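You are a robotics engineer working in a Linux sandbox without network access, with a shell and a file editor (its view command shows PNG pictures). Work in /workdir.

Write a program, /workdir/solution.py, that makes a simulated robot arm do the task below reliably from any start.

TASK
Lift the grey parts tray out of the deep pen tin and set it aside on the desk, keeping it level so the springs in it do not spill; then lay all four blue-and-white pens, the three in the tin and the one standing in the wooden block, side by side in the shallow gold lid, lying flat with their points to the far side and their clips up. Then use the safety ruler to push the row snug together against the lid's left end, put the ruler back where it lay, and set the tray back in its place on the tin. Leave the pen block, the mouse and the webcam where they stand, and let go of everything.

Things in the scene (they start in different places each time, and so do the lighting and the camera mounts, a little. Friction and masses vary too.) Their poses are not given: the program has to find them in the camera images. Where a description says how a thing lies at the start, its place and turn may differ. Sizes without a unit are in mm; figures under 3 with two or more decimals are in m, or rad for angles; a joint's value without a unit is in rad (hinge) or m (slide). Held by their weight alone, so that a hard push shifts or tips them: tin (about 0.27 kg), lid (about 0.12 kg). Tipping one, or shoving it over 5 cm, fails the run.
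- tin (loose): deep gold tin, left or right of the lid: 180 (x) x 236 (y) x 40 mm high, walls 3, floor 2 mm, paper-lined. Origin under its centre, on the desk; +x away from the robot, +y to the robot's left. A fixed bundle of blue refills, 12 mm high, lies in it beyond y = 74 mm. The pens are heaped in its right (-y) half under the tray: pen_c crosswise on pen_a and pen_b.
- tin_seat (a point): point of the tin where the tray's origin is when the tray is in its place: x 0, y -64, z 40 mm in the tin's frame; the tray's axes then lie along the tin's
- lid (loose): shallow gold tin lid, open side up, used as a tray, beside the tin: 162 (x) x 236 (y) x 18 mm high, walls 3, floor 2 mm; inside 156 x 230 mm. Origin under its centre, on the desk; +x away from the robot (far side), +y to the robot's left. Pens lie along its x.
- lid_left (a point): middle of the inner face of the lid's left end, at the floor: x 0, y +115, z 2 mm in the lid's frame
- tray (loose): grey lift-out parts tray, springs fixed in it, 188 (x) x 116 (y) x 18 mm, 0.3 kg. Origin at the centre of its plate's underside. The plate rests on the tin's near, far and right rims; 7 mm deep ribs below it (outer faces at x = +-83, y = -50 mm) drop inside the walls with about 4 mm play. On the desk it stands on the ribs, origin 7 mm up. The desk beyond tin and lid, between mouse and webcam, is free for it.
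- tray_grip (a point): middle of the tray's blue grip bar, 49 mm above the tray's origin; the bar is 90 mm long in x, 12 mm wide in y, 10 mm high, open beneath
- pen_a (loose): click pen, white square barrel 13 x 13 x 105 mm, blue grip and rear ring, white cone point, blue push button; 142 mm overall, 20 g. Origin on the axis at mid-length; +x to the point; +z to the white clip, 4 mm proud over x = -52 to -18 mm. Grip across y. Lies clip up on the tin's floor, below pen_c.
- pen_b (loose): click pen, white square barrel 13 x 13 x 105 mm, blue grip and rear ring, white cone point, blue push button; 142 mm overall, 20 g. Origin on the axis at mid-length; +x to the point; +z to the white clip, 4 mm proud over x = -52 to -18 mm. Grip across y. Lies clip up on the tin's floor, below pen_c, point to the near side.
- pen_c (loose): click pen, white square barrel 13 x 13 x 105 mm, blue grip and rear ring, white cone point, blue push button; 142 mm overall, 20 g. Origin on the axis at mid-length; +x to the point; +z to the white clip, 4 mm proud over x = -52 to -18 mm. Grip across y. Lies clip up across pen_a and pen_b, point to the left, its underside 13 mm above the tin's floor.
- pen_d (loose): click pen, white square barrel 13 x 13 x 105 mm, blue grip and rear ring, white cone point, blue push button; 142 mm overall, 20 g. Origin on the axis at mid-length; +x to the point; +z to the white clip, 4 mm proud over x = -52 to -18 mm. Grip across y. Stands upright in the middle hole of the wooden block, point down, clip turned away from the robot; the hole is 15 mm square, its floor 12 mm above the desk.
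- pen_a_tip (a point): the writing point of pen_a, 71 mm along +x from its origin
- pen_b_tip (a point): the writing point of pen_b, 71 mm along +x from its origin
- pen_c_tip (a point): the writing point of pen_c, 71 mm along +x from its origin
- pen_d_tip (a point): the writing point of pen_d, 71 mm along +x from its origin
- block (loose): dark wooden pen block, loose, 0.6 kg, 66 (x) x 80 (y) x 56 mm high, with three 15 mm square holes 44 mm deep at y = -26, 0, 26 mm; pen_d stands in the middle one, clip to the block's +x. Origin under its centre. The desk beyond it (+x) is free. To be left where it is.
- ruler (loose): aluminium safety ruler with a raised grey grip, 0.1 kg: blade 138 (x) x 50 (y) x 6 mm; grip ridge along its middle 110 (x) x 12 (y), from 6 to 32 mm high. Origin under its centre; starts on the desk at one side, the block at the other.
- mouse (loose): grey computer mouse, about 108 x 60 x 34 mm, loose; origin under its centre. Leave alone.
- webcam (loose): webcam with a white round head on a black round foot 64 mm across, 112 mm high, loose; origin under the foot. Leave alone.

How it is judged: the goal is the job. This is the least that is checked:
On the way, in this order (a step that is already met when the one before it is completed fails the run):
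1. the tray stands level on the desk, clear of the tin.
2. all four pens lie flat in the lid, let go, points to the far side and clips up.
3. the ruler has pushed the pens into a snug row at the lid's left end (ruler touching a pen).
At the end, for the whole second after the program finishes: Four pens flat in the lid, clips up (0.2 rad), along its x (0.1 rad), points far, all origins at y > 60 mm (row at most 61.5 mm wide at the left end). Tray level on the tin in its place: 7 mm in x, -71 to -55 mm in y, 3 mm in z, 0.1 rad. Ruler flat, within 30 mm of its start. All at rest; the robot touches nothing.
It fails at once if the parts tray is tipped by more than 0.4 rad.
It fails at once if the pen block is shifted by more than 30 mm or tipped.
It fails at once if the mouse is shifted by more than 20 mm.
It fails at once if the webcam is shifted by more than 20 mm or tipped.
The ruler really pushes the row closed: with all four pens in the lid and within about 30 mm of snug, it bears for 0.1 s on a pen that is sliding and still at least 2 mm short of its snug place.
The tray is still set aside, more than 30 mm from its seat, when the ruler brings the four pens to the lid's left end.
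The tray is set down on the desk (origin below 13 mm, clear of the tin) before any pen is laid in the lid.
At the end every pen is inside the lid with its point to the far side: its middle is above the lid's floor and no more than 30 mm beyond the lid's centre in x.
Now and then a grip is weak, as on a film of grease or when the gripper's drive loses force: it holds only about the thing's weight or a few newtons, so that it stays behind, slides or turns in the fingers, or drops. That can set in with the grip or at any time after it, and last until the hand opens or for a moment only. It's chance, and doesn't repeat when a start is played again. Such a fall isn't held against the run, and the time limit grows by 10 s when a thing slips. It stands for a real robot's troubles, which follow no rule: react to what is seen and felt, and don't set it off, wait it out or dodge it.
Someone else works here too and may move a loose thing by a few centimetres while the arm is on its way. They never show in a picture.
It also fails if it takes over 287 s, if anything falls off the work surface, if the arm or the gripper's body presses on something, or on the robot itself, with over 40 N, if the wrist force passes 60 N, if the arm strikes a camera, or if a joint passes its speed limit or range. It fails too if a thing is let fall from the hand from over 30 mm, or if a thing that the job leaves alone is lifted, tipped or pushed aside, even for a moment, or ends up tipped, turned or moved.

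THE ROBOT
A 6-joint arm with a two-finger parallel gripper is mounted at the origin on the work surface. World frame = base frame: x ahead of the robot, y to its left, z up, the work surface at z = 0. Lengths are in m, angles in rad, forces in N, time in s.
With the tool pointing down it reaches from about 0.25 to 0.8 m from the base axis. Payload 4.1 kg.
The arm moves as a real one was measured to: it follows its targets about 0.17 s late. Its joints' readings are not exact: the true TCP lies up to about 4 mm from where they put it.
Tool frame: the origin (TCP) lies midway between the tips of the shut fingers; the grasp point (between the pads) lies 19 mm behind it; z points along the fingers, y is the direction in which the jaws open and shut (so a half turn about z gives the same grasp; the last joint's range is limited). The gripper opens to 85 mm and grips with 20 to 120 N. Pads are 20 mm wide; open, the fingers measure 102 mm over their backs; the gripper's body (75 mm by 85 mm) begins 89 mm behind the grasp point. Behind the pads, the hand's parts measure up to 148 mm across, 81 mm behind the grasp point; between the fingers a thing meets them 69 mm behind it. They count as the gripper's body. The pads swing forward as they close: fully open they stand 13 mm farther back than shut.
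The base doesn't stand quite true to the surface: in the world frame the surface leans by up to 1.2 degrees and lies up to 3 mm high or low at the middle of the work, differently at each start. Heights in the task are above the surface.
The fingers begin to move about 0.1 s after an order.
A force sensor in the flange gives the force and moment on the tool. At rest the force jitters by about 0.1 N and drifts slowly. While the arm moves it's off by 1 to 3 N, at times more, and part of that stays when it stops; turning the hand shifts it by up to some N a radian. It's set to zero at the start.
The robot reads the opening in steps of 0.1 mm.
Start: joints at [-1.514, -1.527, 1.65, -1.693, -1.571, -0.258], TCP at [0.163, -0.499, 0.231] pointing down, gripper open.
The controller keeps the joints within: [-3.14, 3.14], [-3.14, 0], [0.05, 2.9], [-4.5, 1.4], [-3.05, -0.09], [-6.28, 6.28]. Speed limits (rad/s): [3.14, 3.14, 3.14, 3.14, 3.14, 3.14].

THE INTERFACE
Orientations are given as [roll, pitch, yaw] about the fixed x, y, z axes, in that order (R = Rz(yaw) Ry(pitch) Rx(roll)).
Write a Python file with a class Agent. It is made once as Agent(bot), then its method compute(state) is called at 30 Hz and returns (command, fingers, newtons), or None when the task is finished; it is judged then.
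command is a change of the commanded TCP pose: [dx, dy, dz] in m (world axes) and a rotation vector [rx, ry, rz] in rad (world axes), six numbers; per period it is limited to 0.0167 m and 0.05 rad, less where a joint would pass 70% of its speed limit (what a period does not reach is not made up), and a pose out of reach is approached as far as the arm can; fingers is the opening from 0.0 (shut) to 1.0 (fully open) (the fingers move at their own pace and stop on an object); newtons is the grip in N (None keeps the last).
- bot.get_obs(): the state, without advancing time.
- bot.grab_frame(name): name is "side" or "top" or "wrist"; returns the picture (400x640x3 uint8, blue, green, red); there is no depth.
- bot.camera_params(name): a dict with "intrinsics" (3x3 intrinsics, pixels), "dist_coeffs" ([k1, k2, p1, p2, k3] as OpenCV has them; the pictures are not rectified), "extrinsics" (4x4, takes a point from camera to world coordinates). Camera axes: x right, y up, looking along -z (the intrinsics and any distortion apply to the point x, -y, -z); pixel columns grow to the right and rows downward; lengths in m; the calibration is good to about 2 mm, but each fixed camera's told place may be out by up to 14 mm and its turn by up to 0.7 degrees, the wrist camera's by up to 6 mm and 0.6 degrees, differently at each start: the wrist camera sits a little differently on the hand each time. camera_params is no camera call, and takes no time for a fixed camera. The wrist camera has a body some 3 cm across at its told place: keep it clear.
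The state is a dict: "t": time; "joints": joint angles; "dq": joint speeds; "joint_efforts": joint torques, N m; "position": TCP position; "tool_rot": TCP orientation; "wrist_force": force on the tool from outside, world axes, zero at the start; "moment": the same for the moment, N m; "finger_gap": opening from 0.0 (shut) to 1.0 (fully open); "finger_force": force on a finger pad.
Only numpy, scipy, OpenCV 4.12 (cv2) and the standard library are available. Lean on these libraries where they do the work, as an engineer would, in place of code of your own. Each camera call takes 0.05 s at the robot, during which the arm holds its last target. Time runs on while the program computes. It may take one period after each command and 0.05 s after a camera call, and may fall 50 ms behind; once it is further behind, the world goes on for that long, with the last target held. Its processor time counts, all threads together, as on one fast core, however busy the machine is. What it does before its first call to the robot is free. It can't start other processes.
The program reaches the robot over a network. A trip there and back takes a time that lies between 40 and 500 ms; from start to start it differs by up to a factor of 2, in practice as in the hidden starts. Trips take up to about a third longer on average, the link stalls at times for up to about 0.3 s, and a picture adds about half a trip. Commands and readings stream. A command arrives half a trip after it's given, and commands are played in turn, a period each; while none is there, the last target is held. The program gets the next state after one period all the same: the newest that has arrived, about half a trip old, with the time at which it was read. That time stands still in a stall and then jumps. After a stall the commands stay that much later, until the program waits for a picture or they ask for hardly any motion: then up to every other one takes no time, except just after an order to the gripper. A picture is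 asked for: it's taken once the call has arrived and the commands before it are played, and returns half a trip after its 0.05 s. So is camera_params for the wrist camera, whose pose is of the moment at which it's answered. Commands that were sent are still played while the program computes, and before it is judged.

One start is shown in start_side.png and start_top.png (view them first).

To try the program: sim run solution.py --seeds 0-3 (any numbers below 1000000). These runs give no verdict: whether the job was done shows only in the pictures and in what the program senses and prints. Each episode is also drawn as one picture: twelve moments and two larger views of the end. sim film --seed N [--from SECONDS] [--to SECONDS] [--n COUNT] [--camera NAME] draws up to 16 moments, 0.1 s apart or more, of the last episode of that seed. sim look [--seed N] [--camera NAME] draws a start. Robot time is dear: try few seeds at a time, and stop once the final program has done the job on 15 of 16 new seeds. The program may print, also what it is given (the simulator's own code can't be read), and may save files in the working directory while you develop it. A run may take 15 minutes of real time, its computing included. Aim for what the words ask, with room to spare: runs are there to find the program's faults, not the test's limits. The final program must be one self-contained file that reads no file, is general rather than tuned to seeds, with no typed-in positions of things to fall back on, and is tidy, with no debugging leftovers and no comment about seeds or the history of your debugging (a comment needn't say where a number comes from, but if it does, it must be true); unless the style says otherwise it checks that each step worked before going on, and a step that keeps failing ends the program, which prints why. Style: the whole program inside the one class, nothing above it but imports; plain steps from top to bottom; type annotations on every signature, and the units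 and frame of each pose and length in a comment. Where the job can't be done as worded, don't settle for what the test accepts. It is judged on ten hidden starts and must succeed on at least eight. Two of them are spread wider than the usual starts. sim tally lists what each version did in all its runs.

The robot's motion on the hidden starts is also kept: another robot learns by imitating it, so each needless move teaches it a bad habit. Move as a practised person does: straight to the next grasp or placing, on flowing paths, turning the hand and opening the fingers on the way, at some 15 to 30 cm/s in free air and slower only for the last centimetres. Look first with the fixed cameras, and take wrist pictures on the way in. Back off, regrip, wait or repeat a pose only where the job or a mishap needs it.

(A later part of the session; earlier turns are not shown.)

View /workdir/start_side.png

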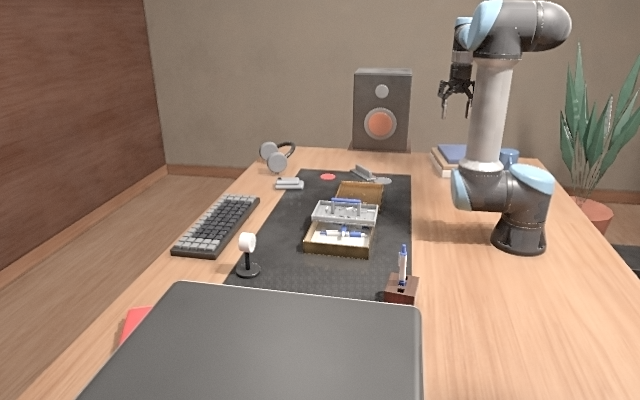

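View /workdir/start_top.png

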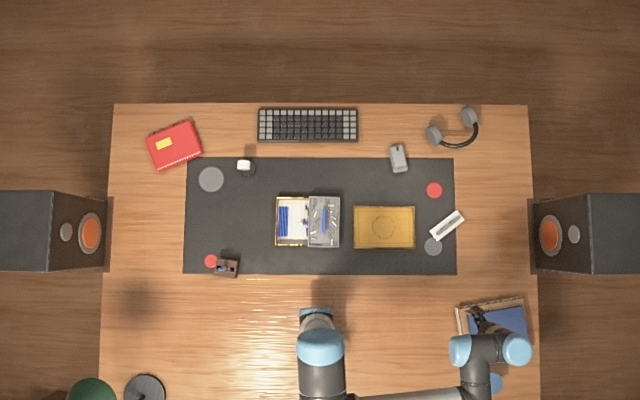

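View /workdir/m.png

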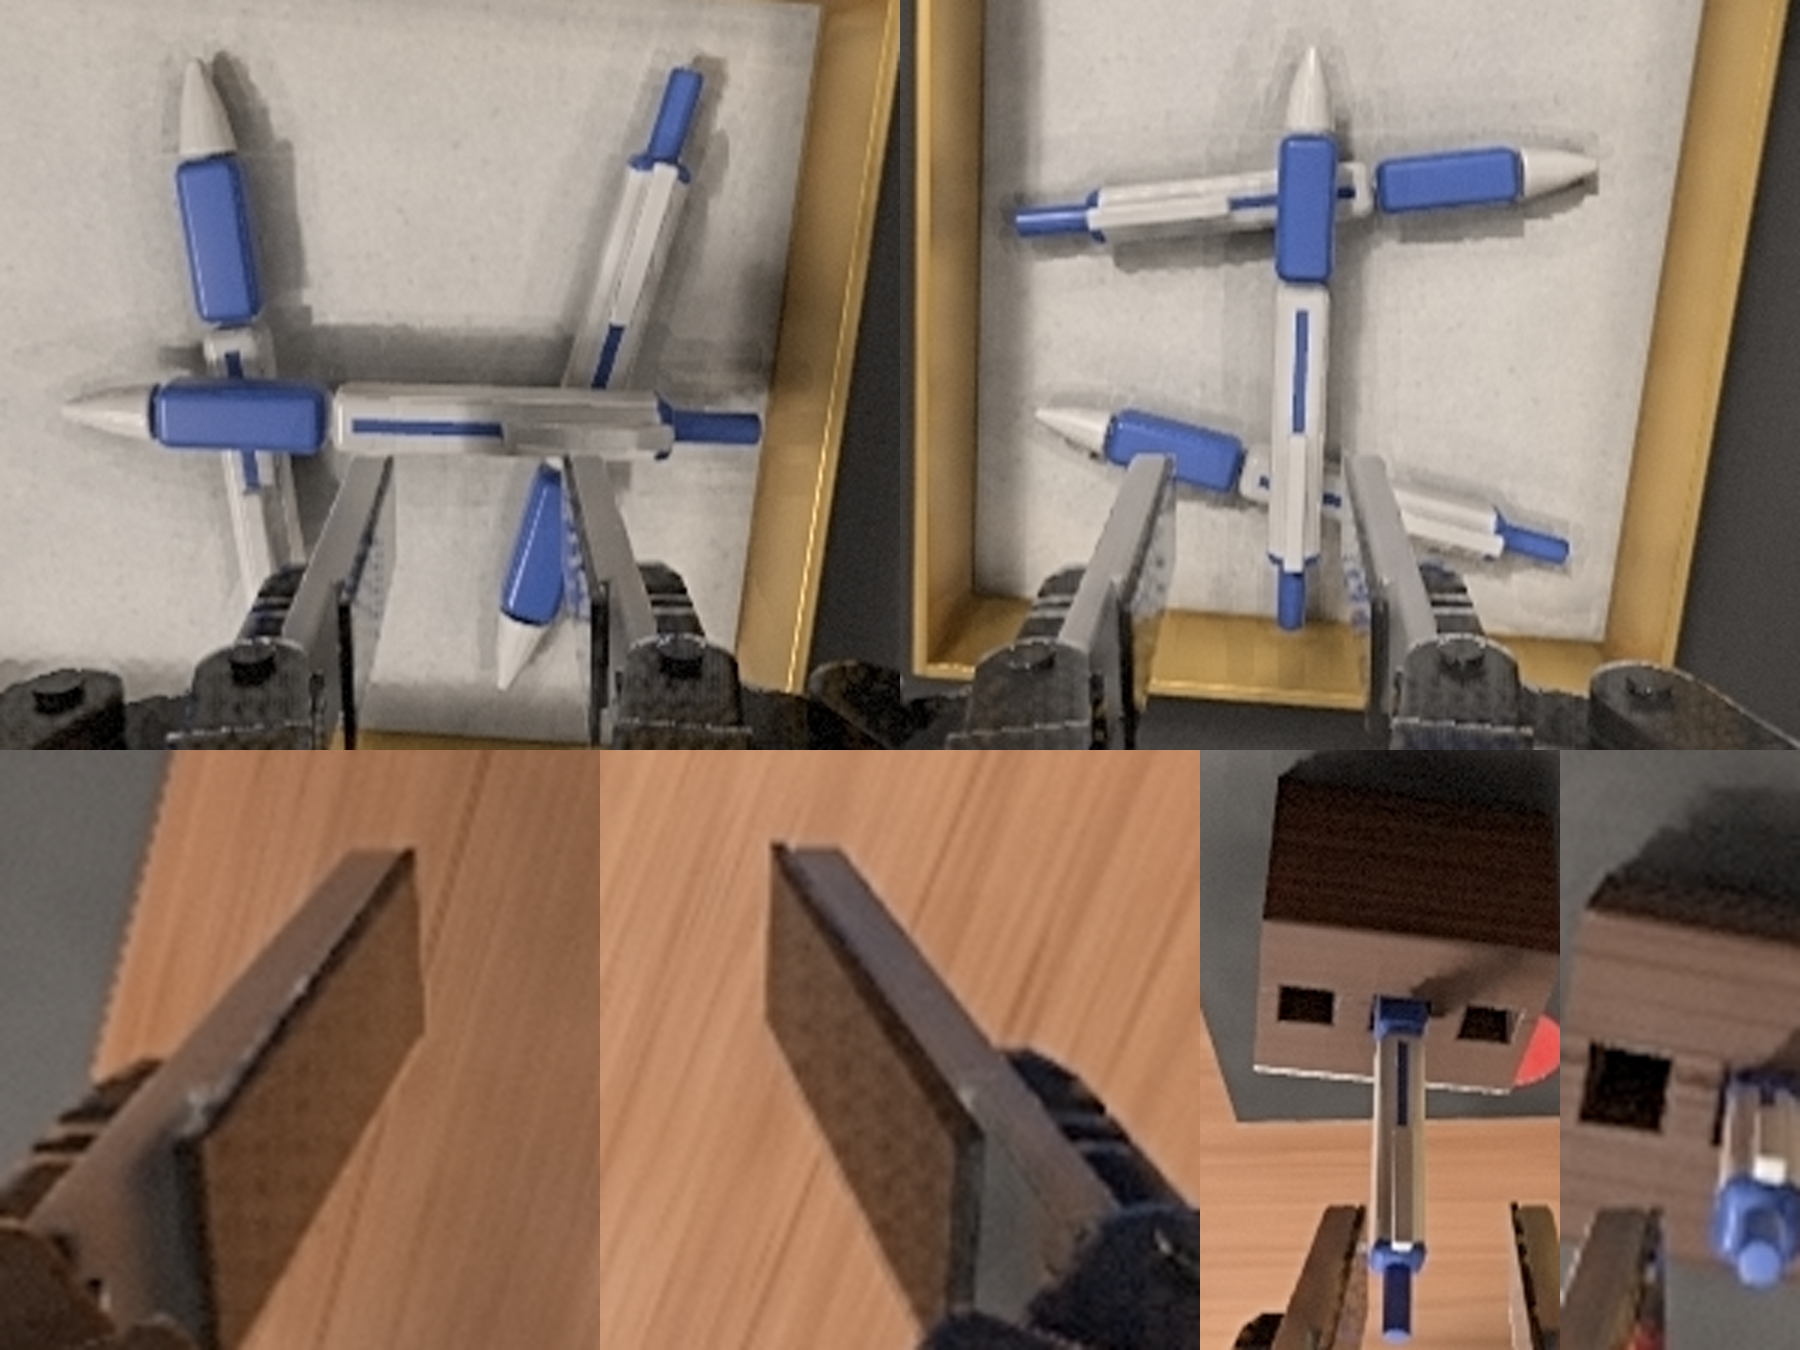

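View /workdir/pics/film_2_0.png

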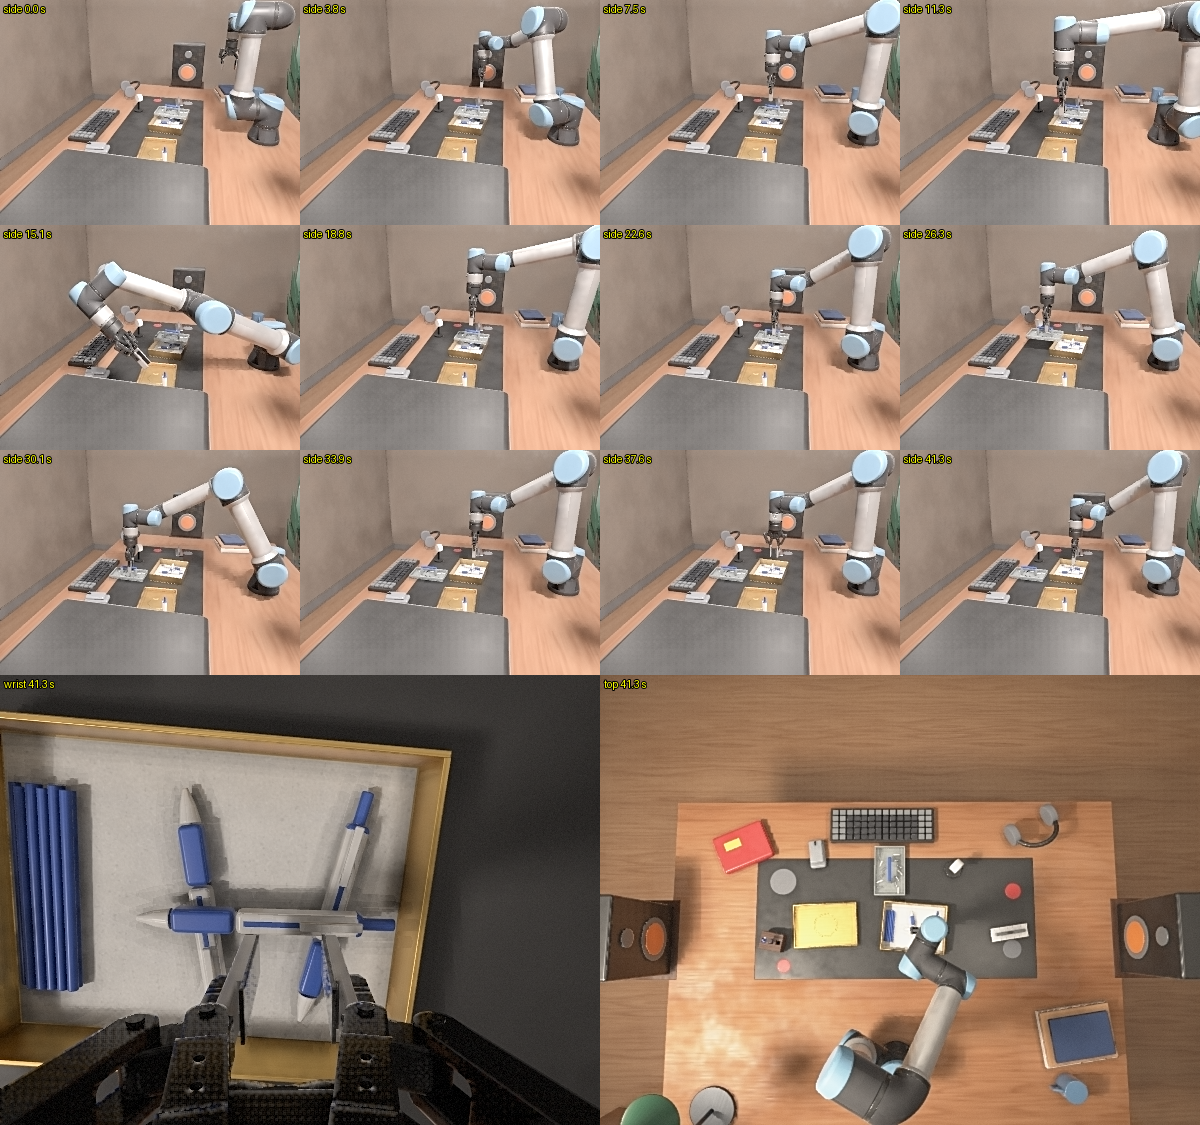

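```bash
cd /workdir; mkdir -p wr parts; for s in $(seq 0 23); do f=$(sim look --seed $s --camera wrist | awk '{print $2}'); mv $f wr/$s.png; done
cat > parts/vision.py <<'E'
    # ------------------------------------------------------------------ geometry

    @staticmethod
    def frame(position: ArrayLike, yaw: float = 0.0, pitch: float = 0.0, roll: float = 0.0) -> np.ndarray:
        """4x4 pose from a position (m) and Rz(yaw) Ry(pitch) Rx(roll) (rad)."""
        pose = np.eye(4)
        pose[:3, :3] = Rotation.from_euler("ZYX", [yaw, pitch, roll]).as_matrix()
        pose[:3, 3] = position
        return pose

    @staticmethod
    def apply(pose: np.ndarray, points: ArrayLike) -> np.ndarray:
        """Points (m) given in the pose's own frame, expressed in its parent frame."""
        return np.asarray(points, float) @ pose[:3, :3].T + pose[:3, 3]

    @staticmethod
    def heading(pose: np.ndarray) -> float:
        """Direction of the pose's x axis about the parent's z, rad."""
        return float(np.arctan2(pose[1, 0], pose[0, 0]))

    @staticmethod
    def grid(centre: ArrayLike, half_x: float, half_y: float, step: float) -> np.ndarray:
        """Level grid of points round a centre (m, world)."""
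        x, y = np.meshgrid(np.arange(-half_x, half_x + step / 2, step), np.arange(-half_y, half_y + step / 2, step))
        return np.asarray(centre) + np.stack([x.ravel(), y.ravel(), np.zeros(x.size)], axis=1)

    # ------------------------------------------------------------------ pictures and model fitting

    def make_view(self, picture: np.ndarray, lens: dict, camera: np.ndarray) -> View:
        """Undistort a picture; camera is its pose in the world (m; x right, y down, z ahead)."""
        matrix = np.asarray(lens["intrinsics"], float)
        image = cv2.undistort(picture, matrix, np.asarray(lens["dist_coeffs"], float)).astype(np.float32)
        free = np.zeros(picture.shape[:2], np.uint8)
        free[6:-6, 6:-6] = 1
        return self.View(image, matrix @ np.linalg.inv(camera)[:3], camera[:3, 3], free, {})

    def channel(self, view: View, colour: str) -> np.ndarray:
        """The picture as one channel that is high where it has the named colour."""
        if colour not in view.cache:
            view.cache[colour] = cv2.transform(view.image, np.float32([self.COLOURS[colour]]))
        return view.cache[colour]

    @staticmethod
    def project(view: View, points: np.ndarray) -> np.ndarray:
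        """Pixels of points (m, world)."""
        rays = points @ view.projection[:, :3].T + view.projection[:, 3]
        return rays[..., :2] / rays[..., 2:]

    @staticmethod
    def unproject(view: View, pixels: np.ndarray, height: float) -> np.ndarray:
        """Points (m, world) seen at the pixels, given their world height in m."""
        rays = np.c_[pixels, np.ones(len(pixels))] @ np.linalg.inv(view.projection[:, :3]).T
        return view.eye + rays * (height - view.eye[2]) / rays[:, 2:]

    @staticmethod
    def sample(image: np.ndarray, pixels: np.ndarray) -> np.ndarray:
        """Interpolated values at a 2D array of pixels; zero outside the picture."""
        return cv2.remap(image, pixels.astype(np.float32), None, cv2.INTER_LINEAR)

    def outline(self, view: View, box: tuple, pose: np.ndarray, spacing: float) -> tuple[np.ndarray, np.ndarray]:
        """Points on a box's silhouette (m, the thing's frame) and its outward normals in the picture."""
        centre, half = np.array(box[1]) / 1000, np.array(box[2]) / 2000
        eye = self.apply(np.linalg.inv(pose), view.eye) - centre
        points, along = [], []
        for i, j, k in ((0, 1, 2), (1, 2, 0), (2, 0, 1)):
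            for side_j, side_k in product((-1, 1), repeat=2):
                if half[i] > 0 and (side_j * eye[j] > half[j]) != (side_k * eye[k] > half[k]):
                    count = max(2, round(2 * half[i] / spacing))
                    edge = np.tile(centre, (count, 1))
                    edge[:, i] += half[i] * 0.9 * (2 * (np.arange(count) + 0.5) / count - 1)
                    edge[:, [j, k]] += side_j * half[j], side_k * half[k]
                    points.append(edge)
                    along.append(np.tile(np.eye(3)[i] * 0.001, (count, 1)))
        points = np.vstack(points)
        pixels = self.project(view, self.apply(pose, points))
        normals = (self.project(view, self.apply(pose, points + np.vstack(along))) - pixels)[:, ::-1] * (1, -1)
        outward = pixels - self.project(view, self.apply(pose, centre))
        normals *= np.sign(np.sum(normals * outward, axis=1, keepdims=True))
        return points, normals / (np.linalg.norm(normals, axis=1, keepdims=True) + 1e-9)

    def search(self, view: View, model: tuple, places: np.ndarray, yaws: ArrayLike, spacing: float,
               blur: float) -> tuple[np.ndarray, float]:
        """Best level pose (world) of a model among places (m, world) and yaws (rad), and its edge score 0..1."""
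        shifts = (places @ view.projection[:, :3].T).astype(np.float32)
        best, best_score = None, -np.inf
        for yaw in yaws:
            typical = self.frame(places.mean(axis=0), yaw)
            scores, count = np.zeros(len(places)), 0
            for box in model:
                points, normals = self.outline(view, box, typical, spacing)
                rays = points @ typical[:3, :3].T @ view.projection[:, :3].T + view.projection[:, 3]
                u, v, w = (rays[:, i, None].astype(np.float32) + shifts[:, i] for i in range(3))
                dx, dy = (cv2.remap(slope, u / w, v / w, cv2.INTER_NEAREST)
                          for slope in self.slopes(view, box[0], blur))
                fall = -dx * normals[:, :1].astype(np.float32) - dy * normals[:, 1:].astype(np.float32)
                scores += np.clip(np.abs(fall) if box[0] == "any" else fall, -0.3, 1).sum(axis=0)
                count += len(points)
            if scores.max() / count > best_score:
                best, best_score = self.frame(places[scores.argmax()], yaw), scores.max() / count
        return best, float(best_score)

    def slopes(self, view: View, colour: str, blur: float) -> list[np.ndarray]:
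        """Gradients of a channel blurred by so many pixels, scaled so that a clear edge gives 1."""
        if (colour, blur) not in view.cache:
            smooth = cv2.GaussianBlur(self.channel(view, colour), (0, 0), blur)
            scale = 2.5 * blur / (8 * self.CLEAR_EDGE)
            view.cache[colour, blur] = [cv2.Sobel(smooth, cv2.CV_32F, i, 1 - i, scale=scale) * view.free for i in (1, 0)]
        return view.cache[colour, blur]

    def edges(self, view: View, model: tuple, pose: np.ndarray, reach: float) -> tuple[np.ndarray, ...]:
        """For the visible outline points (m, the thing's frame): normal, pixel and strength of the nearby edge."""
        steps = np.arange(-reach - 1, reach + 1.1, 0.5)
        found = []
        for box in model:
            points, normals = self.outline(view, box, pose, np.clip(max(box[2]) / 30000, 0.0015, 0.006))
            pixels = self.project(view, self.apply(pose, points))
            lines = pixels[:, None] + steps[:, None] * normals[:, None]
            profile = self.sample(self.channel(view, box[0]), lines)
            fall = profile[:, :-4] - profile[:, 4:]
            fall = np.abs(fall) if box[0] == "any" else fall
            peak = np.argmax(fall[:, 1:-1] * (1 - 0.4 * (steps[3:-3] / reach) ** 2), axis=1) + 1
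            before, top, after = (fall[np.arange(len(peak)), peak + i] for i in (-1, 0, 1))
            offset = steps[peak + 2] + 0.5 * np.clip((after - before) / np.maximum(4 * top - 2 * before - 2 * after, 1e-3), -1, 1)
            seen = self.sample(view.free, lines).all(axis=1)
            found.append([a[seen] for a in (points, normals, pixels + offset[:, None] * normals, top)])
        return tuple(np.concatenate(column) for column in zip(*found))

    def fit(self, views: list[View], model: tuple, guess: np.ndarray, leeway: ArrayLike,
            reaches: tuple = (6, 3, 2)) -> tuple[np.ndarray, float]:
        """Refine a pose (world) on the model's edges; also returns the share of its visible outline that agrees.

        leeway is how far the guess may be out, in its own frame: x, y, z in m, then turns about them in rad.
        """
        def moved(change: np.ndarray) -> np.ndarray:
            shift = np.asarray(leeway) * change
            step = np.eye(4)
            step[:3, :3], step[:3, 3] = cv2.Rodrigues(shift[3:])[0], shift[:3]
            return guess @ step

        def misses(change: np.ndarray) -> np.ndarray:
            pose = moved(change)
            return np.concatenate([np.sum((self.project(view, self.apply(pose, points)) - pixels) * normals, axis=1)
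                                   for view, (points, normals, pixels, _) in zip(views, found)])

        def cost(change: np.ndarray) -> np.ndarray:
            miss = misses(change) / (0.25 * reach)
            return np.r_[0.5 * weight * np.sign(miss) * np.sqrt(np.log1p(miss ** 2)), change]

        change = np.zeros(6)
        for reach in reaches:
            found = [self.edges(view, model, moved(change), reach) for view in views]
            weight = np.clip(np.concatenate([f[3] for f in found]) / self.CLEAR_EDGE * 2 - 0.3, 0, 1)
            if len(weight) < 20:
                return guess, 0.0
            change = least_squares(cost, change, method="lm", xtol=1e-3, ftol=1e-3, x_scale=1.0, diff_step=None).x
        return moved(change), float(np.mean((np.abs(misses(change)) < 1.2) & (weight > 0.3)))
E
cat > parts/h0.py <<'E'
from itertools import product
from typing import NamedTuple
import cv2
import numpy as np
from numpy.typing import ArrayLike
from scipy.optimize import least_squares
from scipy.spatial.transform import Rotation
class Agent:
    class View(NamedTuple):
        image: np.ndarray
        projection: np.ndarray
        eye: np.ndarray
        free: np.ndarray
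        cache: dict
    COLOURS = {"gold": (-1, 1.5, -0.5), "blue": (1, -0.5, -0.5), "pale": (1.4, 0, -0.6), "dark": (-0.3, -0.3, -0.4), "any": (0.2, 0.3, 0.5), "brown":(-.5,-1,1.5)}
    CLEAR_EDGE = 30.0
E
cat parts/h0.py parts/vision.py > v0.py
cat > tt.py <<'E'
import numpy as np,cv2,time,pickle
from v0 import Agent
a=Agent()
K=np.array([[422.7892,0,318.4114],[0,422.7892,192.9461],[0,0,1]]);D=np.array([-.0699,0,0,0,0])
E=np.array([[-0.013,0.9944,-0.1045,0.4342],[-0.9999,-0.0141,-0.0093,-0.03],[-0.0107,0.1043,0.9945,1.6266],[0,0,0,1]])@np.diag([1,-1,-1,1])
LID=(("gold",(0,0,9),(162,236,18)),)
TIN=(("blue",(0,-64,89),(90,12,10)),("blue",(0,92,8),(120,34,12)))
RUL=(("pale",(0,0,6),(138,50,0)),("dark",(0,0,19),(110,12,26)))
BLK=(("any",(0,0,56),(66,80,0)),("dark",(0,26,56),(15,15,0)),("dark",(0,-26,56),(15,15,0)),("blue",(0,0,140),(12,12,24)))
def draw(im,v,m,p,c=(0,255,0),f=1):
    for b in m:
        pts,_=a.outline(v,b,p,.004)
        for u in a.project(v,a.apply(p,pts)): cv2.circle(im,tuple(int(round((x+.5)*f-.5)) for x in u),0,c,-1)
if __name__=='__main__':
  out=[];res=[]
  for s in range(48):
    v=a.make_view(cv2.imread(f'top/{s}.png'),dict(intrinsics=K,dist_coeffs=D),E)
    im=cv2.resize(v.image.astype(np.uint8),None,fx=1.4,fy=1.4);t=time.process_time();r=[]
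    for m,g,y,sp in ((LID,a.grid((.5,0,0),.25,.5,.008),np.arange(-.36,.37,.06),.05),(TIN,a.grid((.5,0,0),.25,.5,.006),np.arange(-.36,.37,.06),.03),
       (RUL,a.grid((.48,0,0),.25,.62,.005),np.arange(-1.57,1.57,.1),.035),(BLK,a.grid((.48,0,0),.25,.62,.005),np.arange(-.7,.71,.1),.022)):
        if m is RUL or m is BLK: g=g[np.all([np.abs(a.apply(np.linalg.inv(q),g)[:,:2]/(.11,.14)).max(1)>1 for q,_ in r[:2]],0)]
        if m is BLK:
            side=np.sign(r[2][0][1,3]-(r[0][0][1,3]+r[1][0][1,3])/2);g=g[(g[:,1]-(r[0][0][1,3]+r[1][0][1,3])/2)*side<-.15]
        cands=[a.search(v,m,gg,y,sp,1.0) for gg in (g[g[:,1]>0],g[g[:,1]<=0]) if len(gg)]
        p,sc=max(cands,key=lambda c:c[1]);r.append((p,sc));draw(im,v,m,p,f=1.4)
    print(s,[ (*p[:2,3].round(2).tolist(),round(a.heading(p),2),round(sc,2)) for p,sc in r],round(time.process_time()-t,2))
    res.append([p for p,_ in r]);out.append(im[154:434,210:686])
  pickle.dump(res,open('d/lay.pk','wb'))
  for k in (0,1):cv2.imwrite(f'm{k}.png',np.vstack([np.hstack(out[24*k+i:24*k+i+4]) for i in range(0,24,4)]))
E
OMP_NUM_THREADS=1 python3 tt.py
```

```text
0 [(0.51, 0.28, 0.0, 0.89), (0.5, -0.06, -0.12, 0.87), (0.48, -0.42, -1.37, 0.93), (0.46, 0.46, -0.2, 0.58)] 0.58
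1 [(0.58, -0.05, 0.0, 0.54), (0.57, 0.23, 0.12, 0.93), (0.43, -0.48, 0.73, 0.93), (0.51, 0.44, -0.3, 0.67)] 0.55
2 [(0.53, 0.23, -0.12, 0.83), (0.5, -0.09, -0.12, 0.79), (0.45, -0.36, -0.17, 0.8), (0.6, 0.42, -0.1, 0.68)] 0.53
3 [(0.51, -0.26, -0.06, 0.47), (0.52, 0.05, -0.06, 0.76), (0.55, 0.39, 0.43, 0.98), (0.57, -0.46, -0.0, 0.55)] 0.55
4 [(0.47, 0.1, -0.12, 0.48), (0.48, -0.2, -0.12, 0.8), (0.41, -0.37, -0.17, 0.99), (0.55, 0.32, -0.4, 0.71)] 0.55
5 [(0.54, -0.2, -0.12, 0.56), (0.49, 0.08, 0.0, 0.81), (0.51, -0.42, -0.67, 0.96), (0.55, 0.32, 0.3, 0.72)] 0.6
6 [(0.54, 0.25, -0.06, 0.49), (0.5, -0.07, -0.06, 0.75), (0.5, -0.34, -0.77, 0.97), (0.45, 0.47, 0.3, 0.78)] 0.55
7 [(0.61, -0.15, 0.06, 0.71), (0.61, 0.16, -0.12, 0.91), (0.42, -0.44, -0.97, 0.84), (0.51, 0.39, -0.2, 0.6)] 0.53
8 [(0.43, 0.1, -0.06, 0.61), (0.39, -0.18, 0.0, 0.74), (0.36, -0.41, -1.37, 0.8), (0.38, 0.37, 0.5, 0.62)] 0.52
9 [(0.51, -0.08, 0.12, 0.57), (0.49, 0.24, 0.06, 0.82), (0.42, 0.46, -1.07, 0.86), (0.42, -0.29, -0.0, 0.6)] 0.49
10 [(0.52, 0.2, 0.0, 0.79), (0.53, -0.1, -0.12, 0.85), (0.48, -0.35, 1.33, 0.93), (0.47, 0.44, -0.2, 0.56)] 0.46
11 [(0.47, 0.05, -0.12, 0.54), (0.46, -0.26, -0.12, 0.84), (0.49, -0.49, 0.23, 0.97), (0.41, 0.38, 0.3, 0.73)] 0.59
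12 [(0.54, -0.03, -0.06, 0.59), (0.55, 0.25, -0.12, 0.83), (0.44, 0.48, -0.87, 0.96), (0.34, -0.37, 0.1, 0.64)] 0.51
13 [(0.56, -0.23, -0.12, 0.5), (0.51, 0.08, -0.06, 0.76), (0.46, 0.44, 0.63, 0.8), (0.43, -0.5, -0.1, 0.48)] 0.45
14 [(0.59, -0.23, 0.0, 0.79), (0.6, 0.09, 0.06, 0.87), (0.4, -0.34, 0.63, 0.85), (0.58, 0.45, -0.3, 0.53)] 0.54
15 [(0.56, 0.02, -0.06, 0.71), (0.56, -0.27, -0.12, 0.81), (0.48, 0.38, 1.13, 0.91), (0.36, -0.39, -0.2, 0.6)] 0.5
16 [(0.51, -0.18, 0.06, 0.84), (0.52, 0.12, -0.06, 0.84), (0.34, 0.27, -0.67, 0.66), (0.44, -0.49, 0.3, 0.65)] 0.47
17 [(0.47, 0.07, -0.12, 0.71), (0.47, -0.22, -0.18, 0.76), (0.51, 0.42, 0.53, 0.97), (0.35, -0.42, -0.5, 0.6)] 0.47
18 [(0.62, -0.07, 0.0, 0.59), (0.66, 0.23, -0.12, 0.93), (0.52, -0.34, 0.53, 0.94), (0.45, 0.39, 0.2, 0.73)] 0.49
19 [(0.51, -0.03, 0.0, 0.58), (0.51, 0.27, -0.12, 0.72), (0.34, -0.33, -0.47, 0.99), (0.73, 0.36, 0.7, 0.39)] 0.5
20 [(0.51, -0.25, 0.06, 0.41), (0.52, 0.04, 0.0, 0.85), (0.41, 0.38, -0.87, 0.91), (0.25, -0.6, -0.5, 0.43)] 0.44
21 [(0.59, 0.2, -0.06, 0.74), (0.59, -0.12, -0.12, 0.72), (0.38, 0.45, -0.37, 0.98), (0.38, -0.42, -0.3, 0.54)] 0.47
22 [(0.6, -0.2, 0.06, 0.71), (0.61, 0.12, 0.06, 0.88), (0.47, 0.36, -0.37, 1.0), (0.39, -0.46, -0.3, 0.64)] 0.47
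23 [(0.55, 0.16, -0.06, 0.52), (0.54, -0.15, -0.12, 0.84), (0.42, 0.43, 0.33, 0.9), (0.47, -0.44, -0.4, 0.7)] 0.45
24 [(0.56, -0.24, -0.06, 0.37), (0.59, 0.07, -0.06, 0.67), (0.39, -0.41, 1.53, 0.73), (0.51, 0.29, 0.1, 0.66)] 0.49
25 [(0.58, 0.06, 0.06, 0.73), (0.59, -0.25, -0.06, 0.77), (0.47, -0.45, 0.73, 0.78), (0.38, 0.38, -0.1, 0.55)] 0.51
26 [(0.55, 0.14, -0.12, 0.52), (0.53, -0.17, 0.0, 0.66), (0.4, 0.36, -1.17, 0.88), (0.52, -0.4, 0.2, 0.6)] 0.52
27 [(0.54, -0.06, -0.06, 0.57), (0.56, 0.26, -0.06, 0.81), (0.38, 0.36, -1.37, 0.87), (0.42, -0.46, -0.0, 0.6)] 0.53
28 [(0.57, 0.11, 0.06, 0.5), (0.62, -0.18, -0.12, 0.83), (0.55, -0.43, 0.73, 0.92), (0.39, 0.35, 0.6, 0.7)] 0.54
29 [(0.51, 0.22, 0.0, 0.77), (0.51, -0.07, -0.06, 0.84), (0.33, -0.33, 0.13, 0.87), (0.44, 0.45, -0.0, 0.8)] 0.53
30 [(0.48, 0.07, -0.06, 0.67), (0.45, -0.25, 0.0, 0.81), (0.42, -0.45, 0.03, 0.97), (0.36, 0.36, 0.4, 0.62)] 0.58
31 [(0.54, -0.17, -0.12, 0.49), (0.53, 0.13, -0.06, 0.88), (0.57, 0.42, -0.77, 0.86), (0.7, -0.28, -0.0, 0.42)] 0.51
32 [(0.55, -0.18, 0.0, 0.44), (0.59, 0.15, -0.06, 0.75), (0.45, 0.45, 0.83, 0.89), (0.36, -0.39, -0.3, 0.59)] 0.55
33 [(0.49, -0.08, 0.0, 0.73), (0.5, 0.22, -0.06, 0.84), (0.47, -0.35, -0.07, 0.99), (0.46, 0.45, -0.0, 0.68)] 0.49
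34 [(0.58, 0.19, 0.0, 0.39), (0.54, -0.12, 0.0, 0.77), (0.39, -0.4, 0.63, 0.93), (0.52, 0.39, -0.2, 0.44)] 0.5
35 [(0.56, -0.17, 0.06, 0.57), (0.54, 0.12, 0.12, 0.77), (0.5, -0.44, 0.83, 0.92), (0.39, 0.48, 0.1, 0.59)] 0.48
36 [(0.47, 0.11, 0.0, 0.55), (0.43, -0.21, -0.06, 0.81), (0.51, 0.41, -1.47, 0.86), (0.41, -0.43, -0.6, 0.79)] 0.49
37 [(0.57, -0.15, -0.06, 0.43), (0.54, 0.15, 0.06, 0.88), (0.45, 0.33, 0.13, 0.92), (0.52, -0.37, -0.0, 0.76)] 0.51
38 [(0.49, 0.02, 0.0, 0.44), (0.45, -0.28, 0.0, 0.81), (0.51, -0.48, -0.17, 0.91), (0.46, 0.37, -0.3, 0.56)] 0.55
39 [(0.49, -0.2, -0.06, 0.68), (0.5, 0.12, -0.06, 0.76), (0.36, 0.33, -0.17, 0.83), (0.49, -0.38, 0.1, 0.53)] 0.5
40 [(0.53, -0.19, 0.0, 0.66), (0.53, 0.12, -0.12, 0.8), (0.46, 0.36, -1.47, 0.8), (0.5, -0.47, -0.3, 0.57)] 0.53
41 [(0.48, 0.12, 0.0, 0.4), (0.49, -0.18, 0.06, 0.81), (0.45, -0.42, 1.43, 0.79), (0.36, 0.41, 0.1, 0.45)] 0.5
42 [(0.48, 0.2, 0.0, 0.45), (0.51, -0.13, 0.0, 0.83), (0.38, 0.43, -0.07, 0.9), (0.48, -0.33, -0.3, 0.72)] 0.54
43 [(0.51, 0.16, -0.06, 0.79), (0.5, -0.15, 0.0, 0.89), (0.52, -0.38, 0.63, 0.92), (0.51, 0.44, -0.2, 0.74)] 0.49
44 [(0.51, 0.24, 0.0, 0.7), (0.52, -0.09, 0.12, 0.79), (0.32, 0.36, -1.17, 0.5), (0.35, -0.39, 0.2, 0.4)] 0.53
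45 [(0.51, 0.06, 0.0, 0.52), (0.51, -0.26, 0.06, 0.74), (0.46, 0.32, 0.83, 0.91), (0.39, -0.47, -0.5, 0.57)] 0.5
46 [(0.59, 0.16, 0.12, 0.64), (0.59, -0.15, 0.0, 0.81), (0.6, -0.39, -0.67, 0.96), (0.4, 0.33, 0.3, 0.82)] 0.54
47 [(0.55, 0.25, 0.0, 0.87), (0.57, -0.05, -0.06, 0.86), (0.45, 0.43, 0.23, 0.97), (0.58, -0.45, -0.2, 0.75)] 0.56
```

```bash
cd /workdir; cat > ik.py <<'E'
import numpy as np
def arm(p,yaw,tilt):
    z=np.array([-np.sin(tilt)*np.cos(yaw),-np.sin(tilt)*np.sin(yaw),-np.cos(tilt)])
    w=np.array(p)-z*L
    r=np.hypot(*w[:2])
    if r<.134:return None
    q1=np.arctan2(w[1],w[0])-np.arcsin(.1333/r)
    n=np.array([-np.sin(q1),np.cos(q1),0]);e=np.array([np.cos(q1),np.sin(q1),0])
    d=np.cross(z,n);d/=np.linalg.norm(d)
    w1=w-.0997*d
    return round(w1@e,3),round(w1[2],3),round(np.hypot(w1@e,w1[2]-.1625),3),round(np.degrees(np.arccos(z@n)))
q=[-1.5141,-1.5271,1.6496]
w1=(.425*np.cos(q[1])+.3922*np.cos(q[1]+q[2]),.1625-.425*np.sin(q[1])-.3922*np.sin(q[1]+q[2]));L=w1[1]-.2312;print(w1,L)
print(arm((.1625,-.4992,.2312),0,0),arm((.52,.45,.18),0,.78),arm((.5072,.4427,.1743),0,.78))
for p in ((.35,.4),(.45,.46),(.5,.45),(.58,.45),(.6,.42),(.63,.5),(.35,-.4),(.58,-.46)):
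  print(p,[arm((*p,.10),0,np.radians(t))[2] for t in (15,25,35,45,55,65,75)])
for p in ((.38,0),(.43,0),(.43,.1),(.48,0),(.48,-.2),(.52,0),(.6,0)):
  print(p,[tuple(map(float,arm((*p,.01),0,-np.radians(t))[:3])) for t in (25,35,45,55,65)])
E
python3 ik.py | sed 's/np.float64//g'
```

View /workdir/m1.png

```text
((0.4078259821307027), (0.5391698948177552)) 0.3079698948177553
((0.408), (0.539), (0.555), 90) ((0.779), (0.466), (0.836), 74) ((0.764), (0.461), (0.82), 74)
(0.35, 0.4) [(0.54), (0.578), (0.614), (0.647), (0.678), (0.706), (0.73)]
(0.45, 0.46) [(0.645), (0.685), (0.723), (0.759), (0.792), (0.822), (0.847)]
(0.5, 0.45) [(0.676), (0.718), (0.758), (0.795), (0.829), (0.86), (0.886)]
(0.58, 0.45) [(0.737), (0.782), (0.824), (0.863), (0.898), (0.93), (0.957)]
(0.6, 0.42) [(0.738), (0.783), (0.827), (0.867), (0.903), (0.935), (0.962)]
(0.63, 0.5) [(0.804), (0.848), (0.89), (0.929), (0.965), (0.997), (1.024)]
(0.35, -0.4) [(0.535), (0.57), (0.603), (0.636), (0.667), (0.697), (0.724)]
(0.58, -0.46) [(0.74), (0.782), (0.822), (0.861), (0.896), (0.928), (0.957)]
Traceback (most recent call last):
  File "/workdir/ik.py", line 18, in <module>
    print(p,[tuple(map(float,arm((*p,.01),0,-np.radians(t))[:3])) for t in (25,35,45,55,65)])
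                             ~~~~~~~~~~~~~~~~~~~~~~~~~~~~~~^^^^
TypeError: 'NoneType' object is not subscriptable
```

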